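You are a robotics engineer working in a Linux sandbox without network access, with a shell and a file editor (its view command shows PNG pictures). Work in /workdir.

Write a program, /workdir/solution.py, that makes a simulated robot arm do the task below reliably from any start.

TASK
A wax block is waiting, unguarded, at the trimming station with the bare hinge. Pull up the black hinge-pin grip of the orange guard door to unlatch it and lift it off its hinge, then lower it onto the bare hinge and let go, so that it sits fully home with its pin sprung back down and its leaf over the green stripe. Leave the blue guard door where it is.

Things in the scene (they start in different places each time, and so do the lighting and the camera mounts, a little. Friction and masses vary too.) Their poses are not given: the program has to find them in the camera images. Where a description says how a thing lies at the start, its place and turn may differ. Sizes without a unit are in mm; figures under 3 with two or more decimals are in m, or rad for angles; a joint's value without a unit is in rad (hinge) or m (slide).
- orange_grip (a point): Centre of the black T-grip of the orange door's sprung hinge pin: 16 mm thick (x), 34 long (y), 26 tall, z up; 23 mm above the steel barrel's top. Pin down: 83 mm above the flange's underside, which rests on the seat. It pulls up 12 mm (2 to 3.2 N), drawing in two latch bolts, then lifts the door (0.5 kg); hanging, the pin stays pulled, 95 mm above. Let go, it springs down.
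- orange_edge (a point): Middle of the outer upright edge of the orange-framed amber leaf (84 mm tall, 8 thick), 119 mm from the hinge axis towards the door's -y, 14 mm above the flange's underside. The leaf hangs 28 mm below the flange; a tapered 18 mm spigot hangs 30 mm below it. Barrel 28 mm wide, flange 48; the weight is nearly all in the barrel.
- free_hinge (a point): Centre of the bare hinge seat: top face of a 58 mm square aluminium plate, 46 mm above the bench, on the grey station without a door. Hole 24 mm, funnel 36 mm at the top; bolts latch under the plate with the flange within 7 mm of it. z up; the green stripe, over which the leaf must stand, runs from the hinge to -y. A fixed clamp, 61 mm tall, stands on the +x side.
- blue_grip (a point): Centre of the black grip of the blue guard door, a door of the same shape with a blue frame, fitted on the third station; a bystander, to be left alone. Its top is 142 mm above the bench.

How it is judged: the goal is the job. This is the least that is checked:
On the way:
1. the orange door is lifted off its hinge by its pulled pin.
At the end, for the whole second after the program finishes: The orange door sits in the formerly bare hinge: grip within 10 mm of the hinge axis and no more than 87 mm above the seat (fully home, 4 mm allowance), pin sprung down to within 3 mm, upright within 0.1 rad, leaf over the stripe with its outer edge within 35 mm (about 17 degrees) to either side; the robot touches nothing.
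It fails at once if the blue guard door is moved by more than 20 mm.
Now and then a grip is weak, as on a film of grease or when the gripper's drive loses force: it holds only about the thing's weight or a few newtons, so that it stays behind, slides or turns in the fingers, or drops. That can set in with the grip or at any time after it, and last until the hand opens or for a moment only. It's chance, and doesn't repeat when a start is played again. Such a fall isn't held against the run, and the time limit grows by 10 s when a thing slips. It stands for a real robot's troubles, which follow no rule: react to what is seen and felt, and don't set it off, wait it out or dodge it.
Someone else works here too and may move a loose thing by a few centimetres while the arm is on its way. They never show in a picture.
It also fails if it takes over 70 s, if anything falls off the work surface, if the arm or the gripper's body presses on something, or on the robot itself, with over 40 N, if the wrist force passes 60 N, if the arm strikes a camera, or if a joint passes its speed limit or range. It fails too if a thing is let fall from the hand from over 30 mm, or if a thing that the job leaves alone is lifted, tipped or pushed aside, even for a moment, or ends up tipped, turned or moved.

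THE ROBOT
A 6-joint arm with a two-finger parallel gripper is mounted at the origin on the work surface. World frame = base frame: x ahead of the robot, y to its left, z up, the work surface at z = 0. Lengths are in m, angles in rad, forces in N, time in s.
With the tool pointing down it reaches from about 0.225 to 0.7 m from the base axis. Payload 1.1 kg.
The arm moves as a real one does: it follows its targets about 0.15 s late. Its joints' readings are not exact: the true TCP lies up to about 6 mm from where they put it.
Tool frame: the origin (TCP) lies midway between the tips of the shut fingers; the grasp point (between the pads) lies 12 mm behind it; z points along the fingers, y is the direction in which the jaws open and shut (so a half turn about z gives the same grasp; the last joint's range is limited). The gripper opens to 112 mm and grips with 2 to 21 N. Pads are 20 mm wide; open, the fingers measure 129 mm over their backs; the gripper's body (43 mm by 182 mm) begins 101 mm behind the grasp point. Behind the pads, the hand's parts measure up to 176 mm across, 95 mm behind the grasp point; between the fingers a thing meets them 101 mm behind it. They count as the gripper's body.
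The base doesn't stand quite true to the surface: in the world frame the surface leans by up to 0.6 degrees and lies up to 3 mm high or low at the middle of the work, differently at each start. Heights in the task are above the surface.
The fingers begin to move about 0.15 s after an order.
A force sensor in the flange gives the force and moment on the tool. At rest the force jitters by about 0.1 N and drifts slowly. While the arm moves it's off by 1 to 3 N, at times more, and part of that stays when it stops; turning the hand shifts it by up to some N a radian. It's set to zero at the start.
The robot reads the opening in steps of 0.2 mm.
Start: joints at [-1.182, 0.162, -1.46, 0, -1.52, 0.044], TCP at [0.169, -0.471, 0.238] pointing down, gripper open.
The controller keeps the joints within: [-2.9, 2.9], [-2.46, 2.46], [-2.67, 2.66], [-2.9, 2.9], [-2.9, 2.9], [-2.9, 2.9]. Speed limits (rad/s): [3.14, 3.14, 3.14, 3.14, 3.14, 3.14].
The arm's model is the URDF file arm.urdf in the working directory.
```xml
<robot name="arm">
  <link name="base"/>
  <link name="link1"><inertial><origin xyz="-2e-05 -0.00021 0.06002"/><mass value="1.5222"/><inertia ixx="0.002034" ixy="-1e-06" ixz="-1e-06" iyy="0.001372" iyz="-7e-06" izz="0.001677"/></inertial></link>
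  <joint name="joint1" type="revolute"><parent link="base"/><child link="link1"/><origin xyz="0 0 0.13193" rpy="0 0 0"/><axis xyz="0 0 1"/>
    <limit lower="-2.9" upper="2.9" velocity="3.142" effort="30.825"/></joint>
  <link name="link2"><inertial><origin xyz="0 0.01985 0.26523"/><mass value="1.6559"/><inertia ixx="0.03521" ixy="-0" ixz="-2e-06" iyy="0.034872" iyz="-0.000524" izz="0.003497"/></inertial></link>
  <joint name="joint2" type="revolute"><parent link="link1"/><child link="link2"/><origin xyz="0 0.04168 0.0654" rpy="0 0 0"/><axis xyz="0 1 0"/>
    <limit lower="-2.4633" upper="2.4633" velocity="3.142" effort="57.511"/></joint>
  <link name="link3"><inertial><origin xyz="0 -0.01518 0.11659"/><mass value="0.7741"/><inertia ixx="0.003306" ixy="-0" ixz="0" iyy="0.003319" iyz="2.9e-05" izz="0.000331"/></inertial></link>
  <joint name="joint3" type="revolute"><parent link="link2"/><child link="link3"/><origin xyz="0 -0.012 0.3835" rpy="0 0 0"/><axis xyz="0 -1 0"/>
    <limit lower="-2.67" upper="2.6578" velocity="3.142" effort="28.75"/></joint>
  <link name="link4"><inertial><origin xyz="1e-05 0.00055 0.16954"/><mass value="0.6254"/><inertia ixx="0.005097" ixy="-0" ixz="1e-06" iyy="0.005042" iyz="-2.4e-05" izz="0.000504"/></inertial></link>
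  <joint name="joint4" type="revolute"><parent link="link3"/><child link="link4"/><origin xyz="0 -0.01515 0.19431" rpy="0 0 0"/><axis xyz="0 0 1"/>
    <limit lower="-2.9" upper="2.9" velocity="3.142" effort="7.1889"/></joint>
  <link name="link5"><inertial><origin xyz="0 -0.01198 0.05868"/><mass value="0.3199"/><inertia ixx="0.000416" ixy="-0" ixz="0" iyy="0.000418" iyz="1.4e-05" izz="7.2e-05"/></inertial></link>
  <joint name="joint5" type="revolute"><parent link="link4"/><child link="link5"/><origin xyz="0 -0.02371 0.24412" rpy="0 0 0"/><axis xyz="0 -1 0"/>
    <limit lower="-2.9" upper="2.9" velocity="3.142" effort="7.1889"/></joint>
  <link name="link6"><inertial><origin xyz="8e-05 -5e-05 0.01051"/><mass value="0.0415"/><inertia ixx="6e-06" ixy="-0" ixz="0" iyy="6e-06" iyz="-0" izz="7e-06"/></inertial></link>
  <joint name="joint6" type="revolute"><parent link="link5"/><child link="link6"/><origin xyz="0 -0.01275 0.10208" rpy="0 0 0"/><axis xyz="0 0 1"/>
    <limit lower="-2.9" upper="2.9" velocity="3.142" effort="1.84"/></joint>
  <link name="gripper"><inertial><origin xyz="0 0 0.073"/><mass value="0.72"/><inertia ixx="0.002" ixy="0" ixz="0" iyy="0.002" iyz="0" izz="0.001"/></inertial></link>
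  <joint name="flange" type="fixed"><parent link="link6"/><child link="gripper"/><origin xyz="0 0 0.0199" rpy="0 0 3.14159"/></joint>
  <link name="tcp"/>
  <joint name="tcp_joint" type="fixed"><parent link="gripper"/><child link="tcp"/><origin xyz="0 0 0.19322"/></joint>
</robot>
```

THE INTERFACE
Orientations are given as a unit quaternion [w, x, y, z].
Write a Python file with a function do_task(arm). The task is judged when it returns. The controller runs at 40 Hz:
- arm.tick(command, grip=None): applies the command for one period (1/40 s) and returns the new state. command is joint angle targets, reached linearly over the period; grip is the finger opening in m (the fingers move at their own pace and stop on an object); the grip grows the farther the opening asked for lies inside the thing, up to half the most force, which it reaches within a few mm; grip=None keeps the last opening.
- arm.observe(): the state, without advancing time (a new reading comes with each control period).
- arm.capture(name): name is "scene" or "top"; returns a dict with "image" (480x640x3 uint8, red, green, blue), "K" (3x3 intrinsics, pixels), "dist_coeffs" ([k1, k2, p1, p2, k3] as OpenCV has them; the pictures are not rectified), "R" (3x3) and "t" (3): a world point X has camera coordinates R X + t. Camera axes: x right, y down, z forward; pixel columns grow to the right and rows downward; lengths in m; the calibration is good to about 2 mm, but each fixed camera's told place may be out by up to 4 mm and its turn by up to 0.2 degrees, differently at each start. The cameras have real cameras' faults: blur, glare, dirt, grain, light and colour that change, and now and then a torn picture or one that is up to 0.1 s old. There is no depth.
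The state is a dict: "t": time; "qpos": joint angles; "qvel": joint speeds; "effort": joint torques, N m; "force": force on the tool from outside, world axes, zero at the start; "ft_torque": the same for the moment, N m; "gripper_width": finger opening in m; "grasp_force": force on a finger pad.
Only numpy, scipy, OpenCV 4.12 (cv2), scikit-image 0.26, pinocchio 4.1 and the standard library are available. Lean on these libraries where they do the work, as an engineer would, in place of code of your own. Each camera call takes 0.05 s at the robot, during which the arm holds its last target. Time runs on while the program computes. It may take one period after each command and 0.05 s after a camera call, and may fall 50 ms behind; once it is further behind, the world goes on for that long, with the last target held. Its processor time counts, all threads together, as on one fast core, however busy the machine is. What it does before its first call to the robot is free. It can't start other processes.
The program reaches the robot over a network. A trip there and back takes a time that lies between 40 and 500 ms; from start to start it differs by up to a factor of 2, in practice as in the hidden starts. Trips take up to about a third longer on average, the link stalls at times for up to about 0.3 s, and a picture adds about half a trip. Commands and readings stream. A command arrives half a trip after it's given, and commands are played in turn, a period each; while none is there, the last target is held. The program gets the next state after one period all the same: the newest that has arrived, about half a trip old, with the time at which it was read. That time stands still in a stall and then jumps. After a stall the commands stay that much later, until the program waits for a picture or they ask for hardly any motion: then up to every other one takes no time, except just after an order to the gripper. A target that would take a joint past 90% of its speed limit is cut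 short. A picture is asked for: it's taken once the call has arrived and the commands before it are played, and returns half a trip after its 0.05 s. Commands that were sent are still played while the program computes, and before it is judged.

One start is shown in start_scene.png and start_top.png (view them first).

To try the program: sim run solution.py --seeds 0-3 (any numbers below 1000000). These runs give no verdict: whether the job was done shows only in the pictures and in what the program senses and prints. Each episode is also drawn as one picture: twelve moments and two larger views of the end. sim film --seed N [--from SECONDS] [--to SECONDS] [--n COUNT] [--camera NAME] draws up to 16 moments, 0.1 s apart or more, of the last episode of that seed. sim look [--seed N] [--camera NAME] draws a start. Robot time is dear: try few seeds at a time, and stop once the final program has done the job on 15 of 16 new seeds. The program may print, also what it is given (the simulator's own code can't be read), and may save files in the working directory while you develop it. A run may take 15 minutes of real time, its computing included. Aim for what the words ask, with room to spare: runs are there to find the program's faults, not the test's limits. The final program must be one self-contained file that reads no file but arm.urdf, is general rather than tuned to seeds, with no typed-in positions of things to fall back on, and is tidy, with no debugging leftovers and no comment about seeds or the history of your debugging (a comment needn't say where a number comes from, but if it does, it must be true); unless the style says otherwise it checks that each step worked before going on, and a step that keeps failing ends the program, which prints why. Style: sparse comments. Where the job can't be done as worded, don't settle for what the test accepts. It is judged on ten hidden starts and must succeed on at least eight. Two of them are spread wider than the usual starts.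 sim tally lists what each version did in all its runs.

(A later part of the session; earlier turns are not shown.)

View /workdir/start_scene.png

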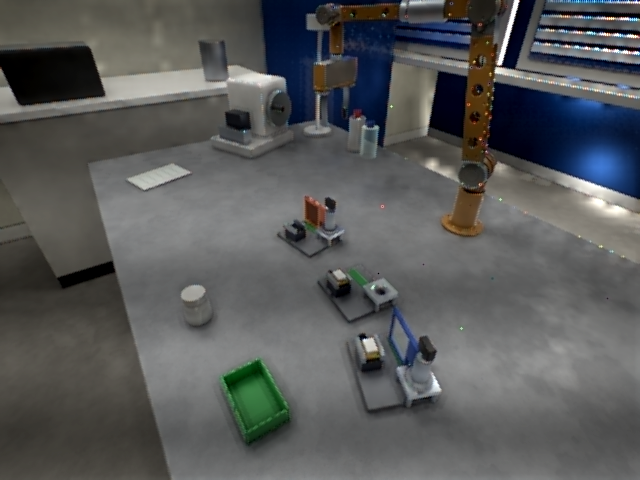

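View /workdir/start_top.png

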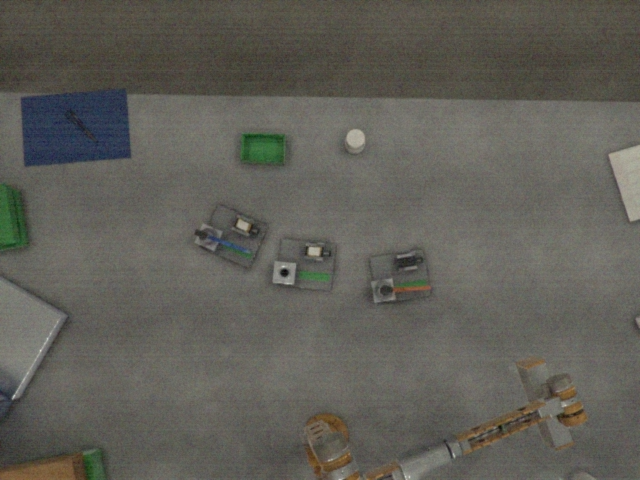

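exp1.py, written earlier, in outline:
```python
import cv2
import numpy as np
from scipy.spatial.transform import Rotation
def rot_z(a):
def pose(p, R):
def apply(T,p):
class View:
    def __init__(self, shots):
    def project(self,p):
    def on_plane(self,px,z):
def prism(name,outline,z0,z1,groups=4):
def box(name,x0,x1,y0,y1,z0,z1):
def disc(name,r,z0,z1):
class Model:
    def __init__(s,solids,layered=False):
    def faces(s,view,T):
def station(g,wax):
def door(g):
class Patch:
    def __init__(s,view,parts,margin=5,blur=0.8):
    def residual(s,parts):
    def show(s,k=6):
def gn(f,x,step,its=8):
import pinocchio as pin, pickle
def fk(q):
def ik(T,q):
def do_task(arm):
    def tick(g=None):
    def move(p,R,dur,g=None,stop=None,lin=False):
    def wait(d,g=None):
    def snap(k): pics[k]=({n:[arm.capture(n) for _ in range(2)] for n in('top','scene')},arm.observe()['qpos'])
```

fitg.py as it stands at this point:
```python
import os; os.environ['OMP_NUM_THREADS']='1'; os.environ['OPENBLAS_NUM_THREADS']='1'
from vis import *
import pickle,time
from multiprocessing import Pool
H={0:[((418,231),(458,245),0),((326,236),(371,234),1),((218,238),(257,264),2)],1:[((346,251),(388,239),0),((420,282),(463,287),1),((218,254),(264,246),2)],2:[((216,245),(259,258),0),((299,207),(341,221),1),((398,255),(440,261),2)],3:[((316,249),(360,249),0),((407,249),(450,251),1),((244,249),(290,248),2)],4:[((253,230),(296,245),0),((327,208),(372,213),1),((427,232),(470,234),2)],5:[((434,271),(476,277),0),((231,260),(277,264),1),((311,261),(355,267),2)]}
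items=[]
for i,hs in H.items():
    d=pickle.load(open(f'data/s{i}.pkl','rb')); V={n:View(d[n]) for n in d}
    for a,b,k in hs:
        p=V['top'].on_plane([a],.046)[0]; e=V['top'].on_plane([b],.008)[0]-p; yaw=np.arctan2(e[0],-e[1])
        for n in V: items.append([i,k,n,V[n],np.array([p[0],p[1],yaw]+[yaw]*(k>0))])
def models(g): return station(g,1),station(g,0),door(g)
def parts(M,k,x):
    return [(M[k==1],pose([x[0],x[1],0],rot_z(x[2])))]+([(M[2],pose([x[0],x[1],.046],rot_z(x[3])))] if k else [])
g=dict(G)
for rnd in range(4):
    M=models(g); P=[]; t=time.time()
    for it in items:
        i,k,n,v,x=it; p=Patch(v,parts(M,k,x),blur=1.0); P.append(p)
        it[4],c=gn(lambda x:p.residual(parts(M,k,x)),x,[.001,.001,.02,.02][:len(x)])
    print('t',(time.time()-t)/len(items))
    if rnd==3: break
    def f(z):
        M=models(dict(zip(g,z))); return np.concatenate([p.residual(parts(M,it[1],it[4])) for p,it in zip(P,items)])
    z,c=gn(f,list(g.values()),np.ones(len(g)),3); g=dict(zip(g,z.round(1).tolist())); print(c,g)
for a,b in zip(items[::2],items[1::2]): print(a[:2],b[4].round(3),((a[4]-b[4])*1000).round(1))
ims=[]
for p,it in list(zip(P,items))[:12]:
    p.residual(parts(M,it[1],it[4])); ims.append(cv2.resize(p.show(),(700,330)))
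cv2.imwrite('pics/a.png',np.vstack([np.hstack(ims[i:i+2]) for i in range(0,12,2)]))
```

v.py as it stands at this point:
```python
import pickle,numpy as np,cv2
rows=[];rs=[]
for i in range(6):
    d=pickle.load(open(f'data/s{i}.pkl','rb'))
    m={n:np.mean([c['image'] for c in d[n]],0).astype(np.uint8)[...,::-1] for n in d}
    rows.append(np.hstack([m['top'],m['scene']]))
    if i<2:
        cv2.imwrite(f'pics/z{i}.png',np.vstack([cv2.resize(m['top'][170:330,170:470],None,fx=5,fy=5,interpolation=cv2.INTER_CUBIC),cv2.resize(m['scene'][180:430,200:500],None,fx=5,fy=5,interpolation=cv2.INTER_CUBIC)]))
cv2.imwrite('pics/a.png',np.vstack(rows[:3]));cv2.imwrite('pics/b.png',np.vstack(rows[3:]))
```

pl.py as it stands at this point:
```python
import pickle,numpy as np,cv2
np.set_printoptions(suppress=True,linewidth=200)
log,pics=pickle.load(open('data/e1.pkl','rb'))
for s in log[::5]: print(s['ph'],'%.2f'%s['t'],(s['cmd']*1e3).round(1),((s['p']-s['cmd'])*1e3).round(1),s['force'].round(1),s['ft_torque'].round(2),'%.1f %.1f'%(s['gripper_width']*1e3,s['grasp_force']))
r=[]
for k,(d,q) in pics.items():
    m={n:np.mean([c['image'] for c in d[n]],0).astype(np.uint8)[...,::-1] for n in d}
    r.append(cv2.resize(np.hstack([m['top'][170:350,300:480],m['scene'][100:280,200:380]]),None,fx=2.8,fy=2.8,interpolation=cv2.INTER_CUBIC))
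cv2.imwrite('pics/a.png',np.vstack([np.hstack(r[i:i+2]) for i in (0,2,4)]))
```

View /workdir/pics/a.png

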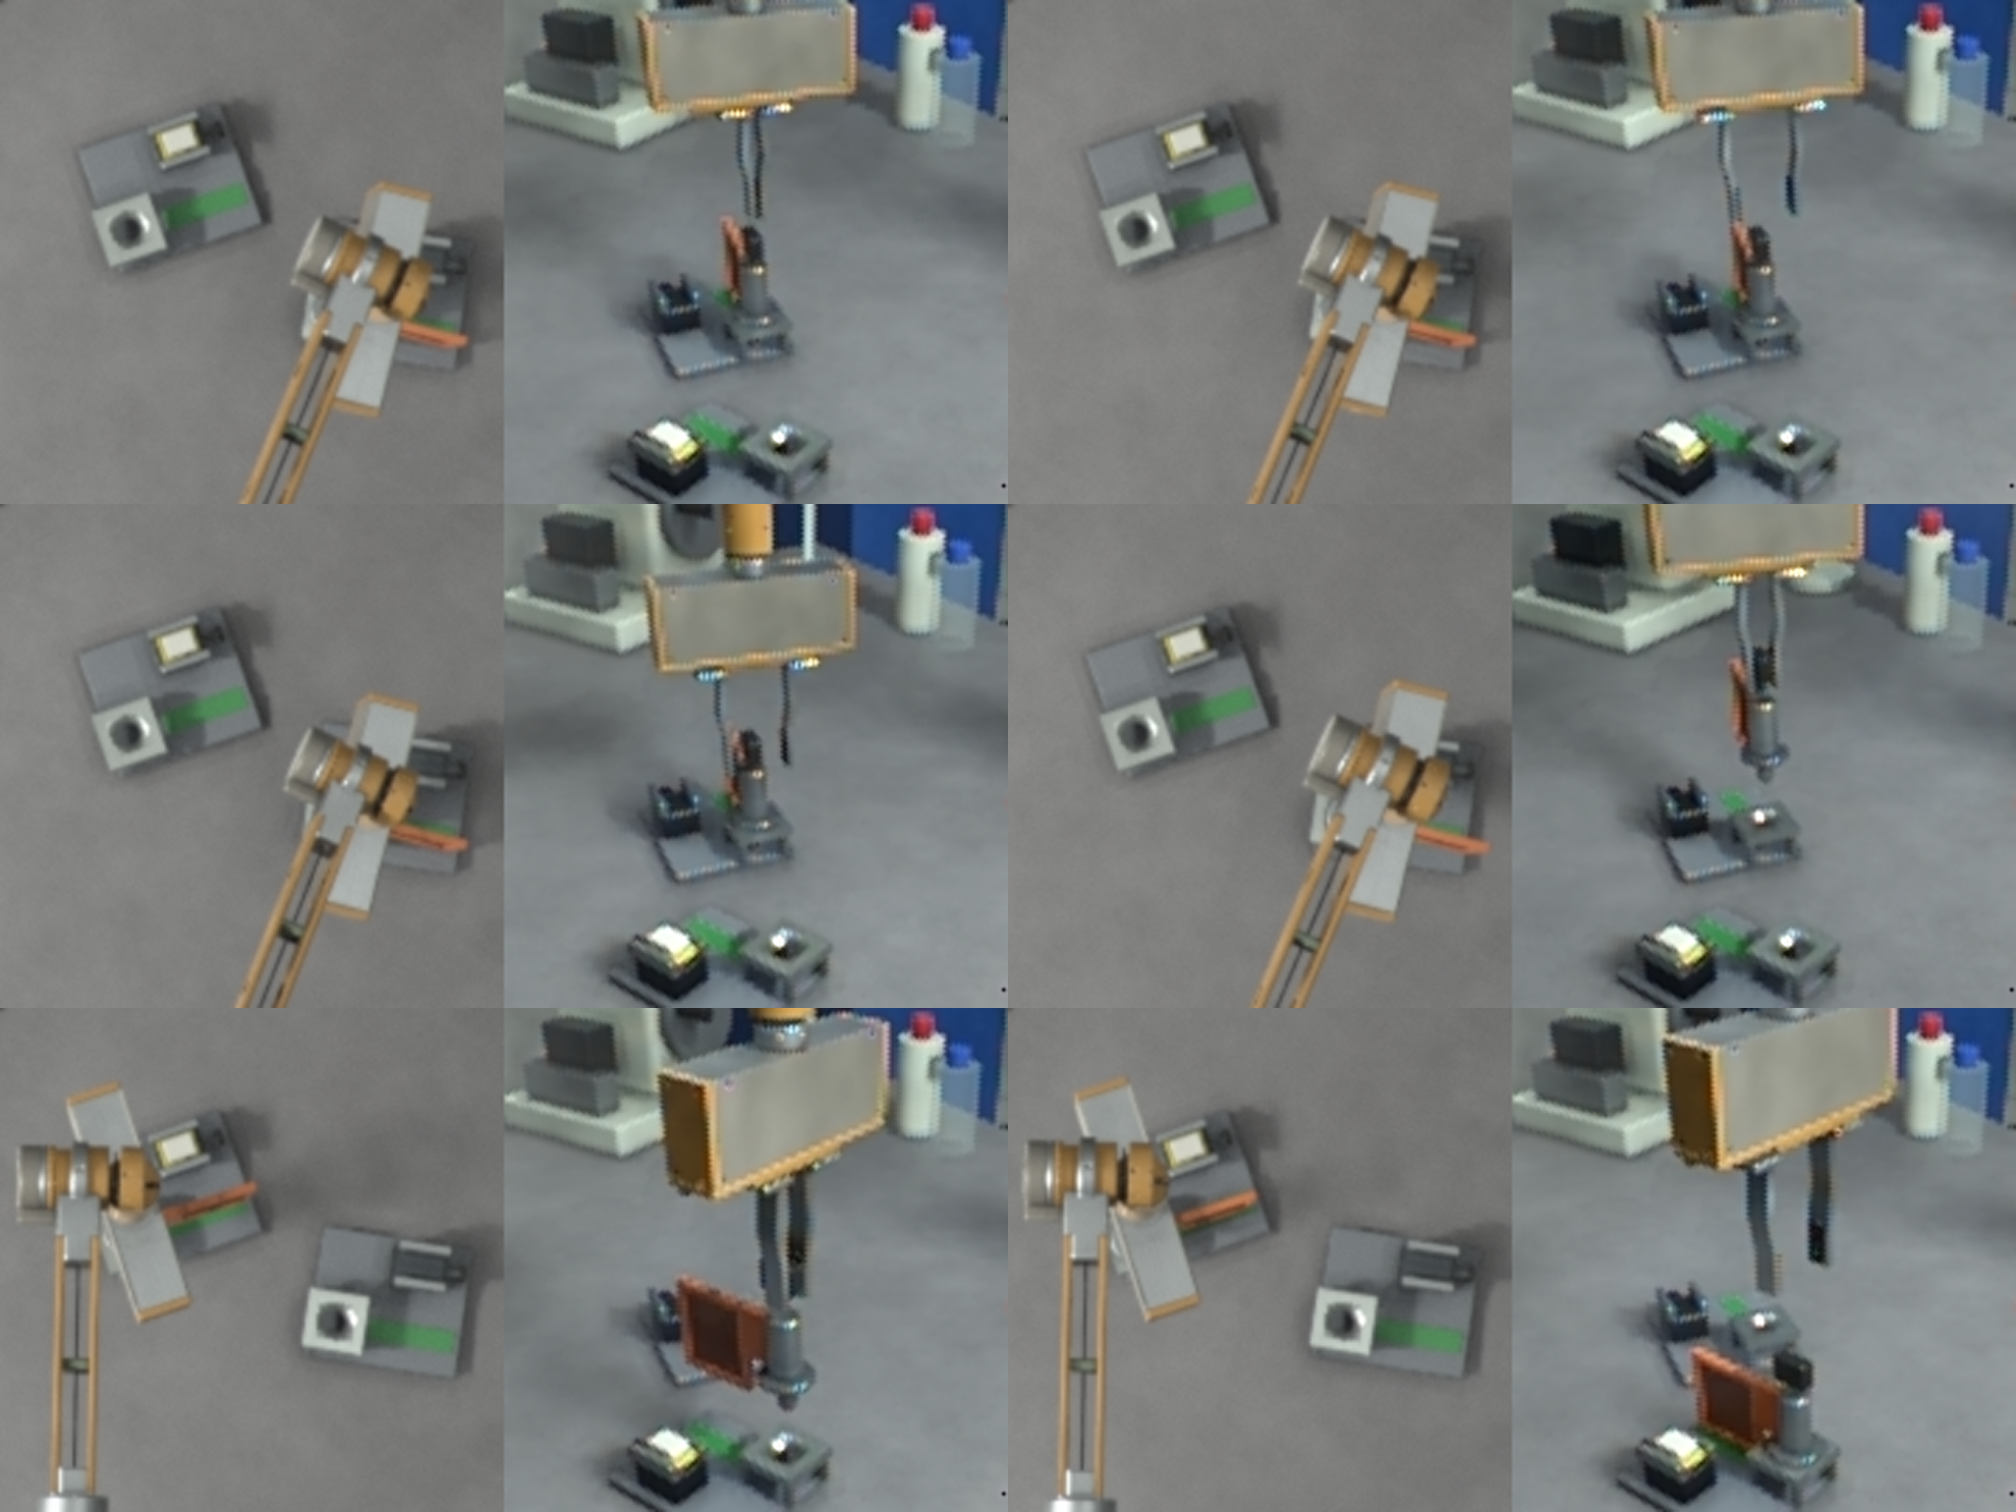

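```bash
cd /workdir; cat > p1.py <<'E'
"""Move the orange guard door from its hinge to the bare hinge.

Poses are 4x4 matrices. A station's origin is the centre of its seat and a door's the centre of
its flange's underside, so the two coincide when the door is home.
"""
from collections import deque

import cv2
import numpy as np
import pinocchio as pin
from scipy.interpolate import BPoly
from scipy.optimize import least_squares
from scipy.spatial.distance import cdist

cv2.setNumThreads(1)

MM = 1e-3
RATE = 40
X, Y, Z = np.eye(3)
SEAT_HEIGHT = 46 * MM
GRIP_HEIGHT = 83 * MM
PIN_TRAVEL = 12 * MM
SPIGOT = 30 * MM
LEAF = 119 * MM


class Setback(Exception):
    """A step did not work; the job can be taken up again."""


class Failure(Exception):
    """The job cannot go on."""


def pose(p, R=np.eye(3)):
    return pin.SE3(np.array(R, float), np.array(p, float)).homogeneous


def apply(T, p):
    return np.asarray(p) @ T[:3, :3].T + T[:3, 3]


def shifted(T, d, turn=np.zeros(3)):
    return pose(T[:3, 3] + d, pin.exp3(turn) @ T[:3, :3])


def upright(p, yaw):
    return pose(p, pin.exp3(yaw * Z))


def yaw_of(T):
    return np.arctan2(-T[0, 1], T[1, 1])


def tilt_of(T):
    return np.arccos(np.clip(T[2, 2], -1, 1))


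def relative(A, B):
    return np.linalg.inv(A) @ B


def apart(A, B):
    return np.linalg.norm(A[:2, 3] - B[:2, 3])


# ---- Shapes, in mm. Faces that share a label share a colour. ----

def prism(name, outline, z0, z1):
    n = len(outline)
    low, high = (np.c_[outline, np.full(n, z)] * MM for z in (z0, z1))
    faces = [((name, "top"), high)]
    if z1 > z0:
        faces.append(((name, "bottom"), low[::-1]))
        faces += [((name, 4 * i // n), np.array([low[i - 1], low[i], high[i], high[i - 1]]))
                  for i in range(n)]
    return faces


def box(name, xs, ys, zs):
    (x0, x1), (y0, y1) = sorted(xs), sorted(ys)
    return prism(name, [(x0, y0), (x1, y0), (x1, y1), (x0, y1)], *zs)


def disc(name, radius, zs):
    a = np.arange(12) * np.pi / 6
    return prism(name, radius * np.c_[np.cos(a), np.sin(a)], *zs)


class Shape:
    """Convex solids, painted in the order given if stacked, otherwise far to near."""

    def __init__(self, solids, stacked=False):
        self.solid, self.labels, polygons = zip(*[(i, *f) for i, s in enumerate(solids) for f in s])
        self.points = np.vstack(polygons)
        self.start = np.cumsum([0] + [len(p) for p in polygons])
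        self.normals = np.array([np.cross(p[1] - p[0], p[2] - p[1]) for p in polygons])
        centres = [np.vstack([p for _, p in s]).mean(0) for s in solids]
        self.centres = np.array([centres[i] for i in self.solid])
        self.stacked = stacked

    def faces(self, view, T):
        eye = (view.eye - T[:3, 3]) @ T[:3, :3]
        px = view.project(apply(T, self.points))
        front = np.flatnonzero(((eye - self.points[self.start[:-1]]) * self.normals).sum(1) > 0)
        if not self.stacked:
            front = front[np.argsort(-np.linalg.norm(self.centres[front] - eye, axis=1))]
        return [(self.labels[i], px[self.start[i]:self.start[i + 1]]) for i in front]


def station_shape(with_wax):
    wax = [box("cassette", (54, 82), (-91, -50), (-4, 5)), box("wax", (57, 79), (-86, -55), (5, 15))]
    return Shape([
        box("base", (-34, 96), (-128, 26), (-46, -36)),
        box("stripe", (-12, 12), (-120, -27), (-36, -36)),
        box("shade", (-27, 27), (-27, 27), (-36, -36)),
        *[box("leg", (19 * a, 29 * a), (19 * b, 29 * b), (-36, -10)) for a in (-1, 1) for b in (-1, 1)],
        box("seat", (-29, 29), (-29, 29), (-10, 0)),
        disc("funnel", 18, (0, 0)),
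        disc("hole", 12, (-4, -4)),
        box("knob", (60, 76), (-115, -95), (-18, -3)),
        box("clamp", (47, 89), (-95, -45), (-36, -4)),
        box("jaw", (46, 54), (-95, -45), (-4, 10)),
        *(wax if with_wax else []),
        box("jaw", (82, 90), (-95, -45), (-4, 10))], stacked=True)


def door_shape(pull=0, spigot=True):
    return Shape([
        *([disc("spigot", 8, (-28, 0))] if spigot else []),
        disc("flange", 24, (0, 8)),
        disc("barrel", 14, (8, 60)),
        disc("pin", 4, (60, 70 + pull)),
        box("grip", (-8, 8), (-17, 17), (70 + pull, 96 + pull)),
        box("pane", (-1, 1), (-112, -45), (-21, 49)),
        box("frame", (-4, 4), (-119, -38), (-28, -21)),
        box("frame", (-4, 4), (-119, -38), (49, 56)),
        box("frame", (-4, 4), (-119, -112), (-28, 56)),
        box("frame", (-4, 4), (-45, -38), (-28, 56)),
        box("frame", (-4, 4), (-38, -14), (8, 56))])


def hand_shape(width):
    w = width / MM / 2
    fingers = [box(f"finger{s}", (-10, 10), (s * (w + inner), s * (w + outer)), zs) for s in (-1, 1)
               for inner, outer, zs in ((0, 6, (-35, 0)), (2, 8, (-55, -35)), (4, 10, (-107, -55)))]
    ends = [box(f"end{s}", (-21.5, 21.5), (s * 86, s * 91), (-186, -113)) for s in (-1, 1)]
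    return Shape([*fingers, *ends, box("body", (-21.5, 21.5), (-86, 86), (-186, -113))])


EMPTY_STATION, WAX_STATION = station_shape(False), station_shape(True)
FITTED_DOOR, LOOSE_DOOR = door_shape(spigot=False), door_shape()
HANGING_DOOR = door_shape(pull=PIN_TRAVEL / MM)


# ---- Vision: render the shapes, and move them until they match the pictures. ----

class View:
    def __init__(self, shots, offset=np.zeros(3)):
        stack = np.array([s["image"] for s in shots], np.float32)
        self.image = np.median(stack, axis=0) if len(shots) > 2 else stack.mean(0)
        self.K, self.dist, self.R, t = (np.array(shots[0][k], float) for k in ("K", "dist_coeffs", "R", "t"))
        self.eye = -self.R.T @ t + offset
        self.hidden = np.zeros(self.image.shape[:2], np.uint8)

    def project(self, points):
        local = (np.reshape(points, (-1, 3)) - self.eye) @ self.R.T
        return cv2.projectPoints(local, np.zeros(3), np.zeros(3), self.K, self.dist)[0][:, 0]

    def on_plane(self, px, z):
        n = cv2.undistortPoints(np.array(px, float).reshape(-1, 1, 2), self.K, self.dist)[:, 0]
        rays = np.c_[n, np.ones(len(n))] @ self.R
        return self.eye + rays * (z - self.eye[2]) / rays[:, 2:]

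    def hide(self, centres, radii):
        depths = (centres - self.eye) @ self.R[2]
        for px, r in zip(self.project(centres), self.K[0, 0] * radii / depths):
            if r > 0:
                cv2.circle(self.hidden, px.astype(int).tolist(), int(r) + 1, 1, -1)

    def blobs(self, colour, z):
        """Yield the patches of a colour within reach as points at height z, at several thresholds."""
        rgb = cv2.GaussianBlur(self.image, (0, 0), 0.9) / np.median(self.image[::4, ::4], axis=(0, 1))
        r, g, b = np.moveaxis(rgb / (rgb.mean(2, keepdims=True) + 0.15), 2, 0)
        tint = {"orange": r - np.maximum(g, b), "green": g - np.maximum(r, b), "blue": b - np.maximum(r, g)}
        for level in (0.25, 0.14, 0.07):
            mask = (tint[colour] > level) & (self.hidden == 0)
            _, labels, stats, _ = cv2.connectedComponentsWithStats(mask.astype(np.uint8))
            for i in np.flatnonzero((stats[:, cv2.CC_STAT_AREA] > 40) & (stats[:, cv2.CC_STAT_AREA] < 2500)):
                points = self.on_plane(np.argwhere(labels == i)[:, ::-1], z)
                if 0.15 < np.linalg.norm(points.mean(0)[:2]) < 0.82:
                    yield points


class Patch:
    """The part of a view around some points, to be compared with renderings."""
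    FINE = 3

    def __init__(self, view, points, margin=5):
        px = view.project(points)
        self.view = view
        size = np.array(view.hidden.shape[::-1])
        self.corner = np.clip(px.min(0).astype(int) - margin, 0, size - 2)
        end = np.clip(px.max(0).astype(int) + margin + 1, self.corner + 2, size)
        window = np.s_[self.corner[1]:end[1], self.corner[0]:end[0]]
        hull = np.zeros_like(view.hidden[window])
        cv2.fillConvexPoly(hull, cv2.convexHull((px - self.corner).astype(np.int32)), 1)
        self.mask = cv2.dilate(hull, np.ones((3, 3)), iterations=margin) > view.hidden[window]
        data = cv2.GaussianBlur(np.sqrt(view.image[window] + 10), (0, 0), 0.6)[self.mask]
        self.data = data - data.sum(0) / max(len(data), 1)
        h, w = self.mask.shape
        self.cell = np.arange(h * w).reshape(h, w).repeat(self.FINE, 0).repeat(self.FINE, 1)
        self.ramp = (np.argwhere(self.mask) / (h, w) - 0.5).astype(np.float32)

    def residual(self, parts):
        """What is left of the picture once each face has been given its best colour."""
        canvas = np.zeros(self.cell.shape, np.uint8)
        index = {"background": 0}
        for k, (shape, T) in enumerate(parts):
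            for label, px in shape.faces(self.view, T):
                corners = (((px - self.corner + 0.5) * self.FINE - 0.5) * 16).astype(np.int32)
                cv2.fillConvexPoly(canvas, corners, index.setdefault((k, label), len(index)), shift=4)
        rank = np.cumsum(np.bincount(canvas.ravel()) > 0)
        n = rank[-1]
        cover = np.bincount((self.cell * n + rank[canvas] - 1).ravel(), minlength=self.mask.size * n)
        cover = cover.astype(np.float32).reshape(*self.mask.shape, n) / self.FINE ** 2
        A = np.c_[cv2.GaussianBlur(cover, (5, 5), 0.9)[self.mask], self.ramp]
        colours = np.linalg.solve(A.T @ A + 0.2 * np.eye(n + 2, dtype=np.float32), A.T @ self.data)
        r = self.data - A @ colours
        return (r / (1 + (r * r).mean(1, keepdims=True)) ** 0.25).ravel()


class Match:
    """Fits the pose of one thing. build(T) lists its (shape, pose) parts."""

    def __init__(self, views, build, near, behind=(), before=(), margin=5):
        points = np.vstack([apply(P, shape.points) for T in near for shape, P in build(T)])
        self.patches = [Patch(view, points, margin) for view in views]
        self.parts = lambda T: [*behind, *build(T), *before]
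        self.noise = [np.sqrt((r @ r + 1) / (len(r) + 1))
                      for r in (p.residual(self.parts(near[0])) for p in self.patches)]
        self.without = np.sum(self.residual([*behind, *before]) ** 2) + 1

    def residual(self, parts):
        return np.concatenate([p.residual(parts) / s for p, s in zip(self.patches, self.noise)])

    def score(self, T):
        """The share of the pictures' variation that the thing explains."""
        return 1 - np.sum(self.residual(self.parts(T)) ** 2) / self.without

    def refine(self, T, shifts=(X, Y, Z), turns=(Z,), rounds=12):
        basis = np.array([np.r_[1.5 * MM * v, 0, 0, 0] for v in shifts] + [np.r_[0, 0, 0, 0.025 * v] for v in turns])

        def moved(x):
            return shifted(T, *np.split(x @ basis, 2))

        def residual(x):
            return np.r_[self.residual(self.parts(moved(x))), 0.3 * x]

        def jacobian(x):
            return np.transpose([residual(x + d) - residual(x - d) for d in 0.5 * np.eye(len(x))])

        return moved(least_squares(residual, np.zeros(len(basis)), jacobian, x_scale=4.0,
                                   ftol=3e-4, xtol=0.02, max_nfev=rounds).x)


def bare_station(T):
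    return [(WAX_STATION, T)]


def station_guesses(view, colour):
    """Station poses suggested by the leaves, or stripes, of a colour seen from above."""
    z, middle = (10 * MM, 75 * MM) if colour == "green" else (85 * MM, 70 * MM)
    guesses = []
    for points in view.blobs(colour, z):
        centre = points.mean(0)
        variances, axes = np.linalg.eigh(np.cov(points[:, :2].T))
        width, length = np.sqrt(12 * np.abs(variances))
        if 45 * MM < length < 150 * MM and width < min(50 * MM, 0.55 * length):
            for d in (axes[:, 1], -axes[:, 1]):
                T = upright(np.r_[centre[:2] + middle * d, SEAT_HEIGHT], np.arctan2(-d[0], d[1]))
                if all(apart(T, G) > 6 * MM for G in guesses):
                    guesses.append(T)
    return guesses


def find_station(view, colour, build, taken=()):
    found = []
    for T in station_guesses(view, colour):
        middles = [apply(P, -70 * MM * Y) for P in (T, *taken)]
        if all(np.linalg.norm(m - middles[0]) > 70 * MM for m in middles[1:]):
            match = Match([view], build, [T])
            T = match.refine(T, shifts=(X, Y))
            found.append((match.score(T), T))
    score, T = max(found, key=lambda f: f[0], default=(0, None))
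    if score < 0.35:
        raise Setback(f"no station with a {colour} {'stripe' if colour == 'green' else 'door'} is seen")
    return T
E
cat > t1.py <<'E'
import os; os.environ['OPENBLAS_NUM_THREADS']='1'
from p1 import *
import pickle,time,glob,sys
np.set_printoptions(suppress=True,linewidth=200,precision=1)
cal=pickle.load(open('data/s1.pkl','rb'))['top'][0]
shots=[pickle.load(open(f'data/s{i}.pkl','rb'))['top'][:3] for i in range(6)]+[[dict(cal,image=cv2.imread(f)[...,::-1])] for f in sorted(glob.glob('looks/*.png'))]
ims=[]
for s in shots:
    v=View(s); t=time.time(); im=cv2.resize(v.image.astype(np.uint8)[...,::-1].copy(),None,fx=1.3,fy=1.3); taken=[]; out=[]
    for c,b,col in (('orange',lambda T:[(EMPTY_STATION,T),(FITTED_DOOR,T)],(0,0,255)),('blue',lambda T:[(WAX_STATION,T),(FITTED_DOOR,T)],(255,255,0)),('green',bare_station,(0,255,255))):
        try: T=find_station(v,c,b,taken)
        except Setback as e: print(e); continue
        taken.append(T); out.append('%.2f (%4d %4d %4d)'%(Match([v],b,[T]).score(T),*T[:2,3]*1e3,np.degrees(yaw_of(T))))
        p=((v.project(apply(T,[[0,0,0],[0,-.12,-.036]]))+.5)*1.3).astype(int); cv2.line(im,p[0],p[1],col); cv2.circle(im,p[0],4,col)
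    print(out,'%.2f'%(time.time()-t)); ims.append(im[190:440,220:660])
while len(ims)%4: ims.append(ims[0]*0)
cv2.imwrite('pics/a.png',np.vstack([np.hstack(ims[i:i+4]) for i in range(0,len(ims),4)]))
E
mkdir -p looks; for s in $(seq 100 125); do f=$(sim look --seed $s --camera top | awk '{print $2}'); mv $f looks/$s.png; done; python3 t1.py
cat > t2.py <<'E'
import os; os.environ['OPENBLAS_NUM_THREADS']='1'
from p1 import *
from exp1 import fk
import pickle,time
np.set_printoptions(suppress=True,linewidth=200,precision=1)
log,pics=pickle.load(open('data/e1.pkl','rb'))
ims=[]
for k,w in (('open',.05),('end',.05)):
    d,q=pics[k]; row=[]
    for n in d:
        v=View(d[n]); T=fk(q); sh=hand_shape(w); c=v.project(apply(T,[0,0,-.11]))[0].astype(int)-70
        im=cv2.resize(v.image[c[1]:c[1]+140,c[0]:c[0]+140].astype(np.uint8)[...,::-1].copy(),None,fx=6,fy=6,interpolation=cv2.INTER_CUBIC)
        for l,px in sh.faces(v,T): cv2.polylines(im,[((px-c+.5)*6).astype(np.int32)],True,(0,255,0))
        import exp1
        for j in (4,5,6): cv2.circle(im,((v.project(exp1.data.oMi[j].translation)[0]-c+.5)*6).astype(int),5,(255,0,0),-1)
        row.append(im)
    ims.append(np.hstack(row))
cv2.imwrite('pics/b.png',np.vstack(ims))
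E
python3 t2.py
```

View /workdir/pics/a.png

View /workdir/pics/b.png

```text
['0.69 ( -39  611 -178)', '0.60 ( 573  291  -35)', '0.78 ( 588 -248  -20)'] 2.71
['0.64 ( -44  598 -171)', '0.55 ( 535  304   10)', '0.52 ( 530  -39   16)'] 2.31
['0.48 ( 662   76  -16)', '0.67 ( 532 -193   -8)', '0.69 ( 549  302  -18)'] 1.76
['0.64 ( 527 -192   -3)', '0.64 ( 515  250    1)', '0.67 ( 520   53    0)'] 2.53
['0.67 ( -60  628 -175)', '0.54 ( 601 -258   -2)', '0.73 ( 592  221  -18)'] 2.31
['0.68 ( 190 -467   19)', '0.44 ( 499   43   -8)', '0.63 ( 465 -288  -10)'] 2.34
['0.54 ( -46 -227 -164)', '0.47 ( -20 -343 -156)', '0.58 ( 481 -218  -19)'] 3.12
['0.61 ( 201 -482   16)', '0.52 ( 609  237    4)', '0.72 ( 702 -221    1)'] 1.59
['0.53 ( -32  597 -174)', '0.35 ( 538  330  -12)', '0.68 ( 641   -9   -8)'] 2.02
['0.67 ( 603  230  -18)', '0.65 ( 553  -24   20)', '0.80 ( 616 -289   12)'] 1.66
['0.66 ( -31  657 -175)', '0.69 ( 558   -1    0)', '0.62 ( 510  208  -17)'] 2.27
['0.62 ( -36  649 -174)', '0.59 ( -34 -347 -160)', '0.58 ( 504   39   -3)'] 2.85
['0.55 ( 202 -469   20)', '0.49 ( 618  -19   -8)', '0.63 ( 628 -317   -2)'] 3.05
['0.50 ( 494    9   40)', '0.61 ( 570  316  -11)', '0.51 ( 504 -281    8)'] 2.55
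['0.61 ( 159 -470   11)', '0.58 ( 560  247    5)', '0.73 ( 629 -135   -9)'] 2.16
['0.67 ( 198 -449    9)', '0.52 ( 584  -17   -1)', '0.66 ( 507 -304  -10)'] 2.11
['0.67 ( 663  229   -3)', '0.53 ( 495   42   10)', '0.62 ( 460 -238   -2)'] 2.45
['0.69 ( 457  247   33)', '0.61 ( 585  -20    8)', '0.78 ( 437 -171    4)'] 2.60
['0.64 ( 588 -193  -11)', '0.55 ( 522    4   -1)', '0.65 ( 468  212  -22)'] 2.05
['0.71 ( -33  609 -174)', '0.45 ( 517  249  -10)', '0.74 ( 478   25    1)'] 1.94
['0.57 ( 585  151   -1)', '0.61 ( 602 -270  -12)', '0.63 ( 680  -96    6)'] 2.24
['0.67 ( 452 -289  -19)', '0.66 ( 627  295  -23)', '0.65 ( 487   45   11)'] 1.78
no station with a blue door is seen
['0.65 ( 204 -465   17)', '0.38 ( 632 -401 -160)'] 2.29
['0.61 ( -38  602 -173)', '0.56 ( 468 -196    0)', '0.64 ( 534  308   -8)'] 2.21
['0.70 ( -33  593 -174)', '0.47 ( 542 -285   23)', '0.65 ( 544  358  -12)'] 2.29
['0.72 ( -34  619 -175)', '0.63 ( 555 -367   -3)', '0.68 ( 612  -80  -16)'] 2.28
['0.60 ( -44 -242 -163)', '0.62 ( 583 -201   12)', '0.61 ( 514  217    4)'] 2.89
['0.63 ( 476    4    4)', '0.64 ( 510 -220   -6)', '0.72 ( 442  207    0)'] 2.03
['0.66 ( -33  610 -174)', '0.62 ( 605  -17   15)', '0.72 ( 638 -239  -12)'] 2.61
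['0.59 ( 189 -443   16)', '0.58 ( 608 -233  -14)', '0.46 ( 584  301  -13)'] 3.67
['0.72 ( 180 -478   13)', '0.63 ( 540 -238  -26)', '0.50 ( 591  117    8)'] 2.99
['0.62 ( 650  264   20)', '0.73 ( 535 -226    0)', '0.50 ( 482  154  -13)'] 2.36
```

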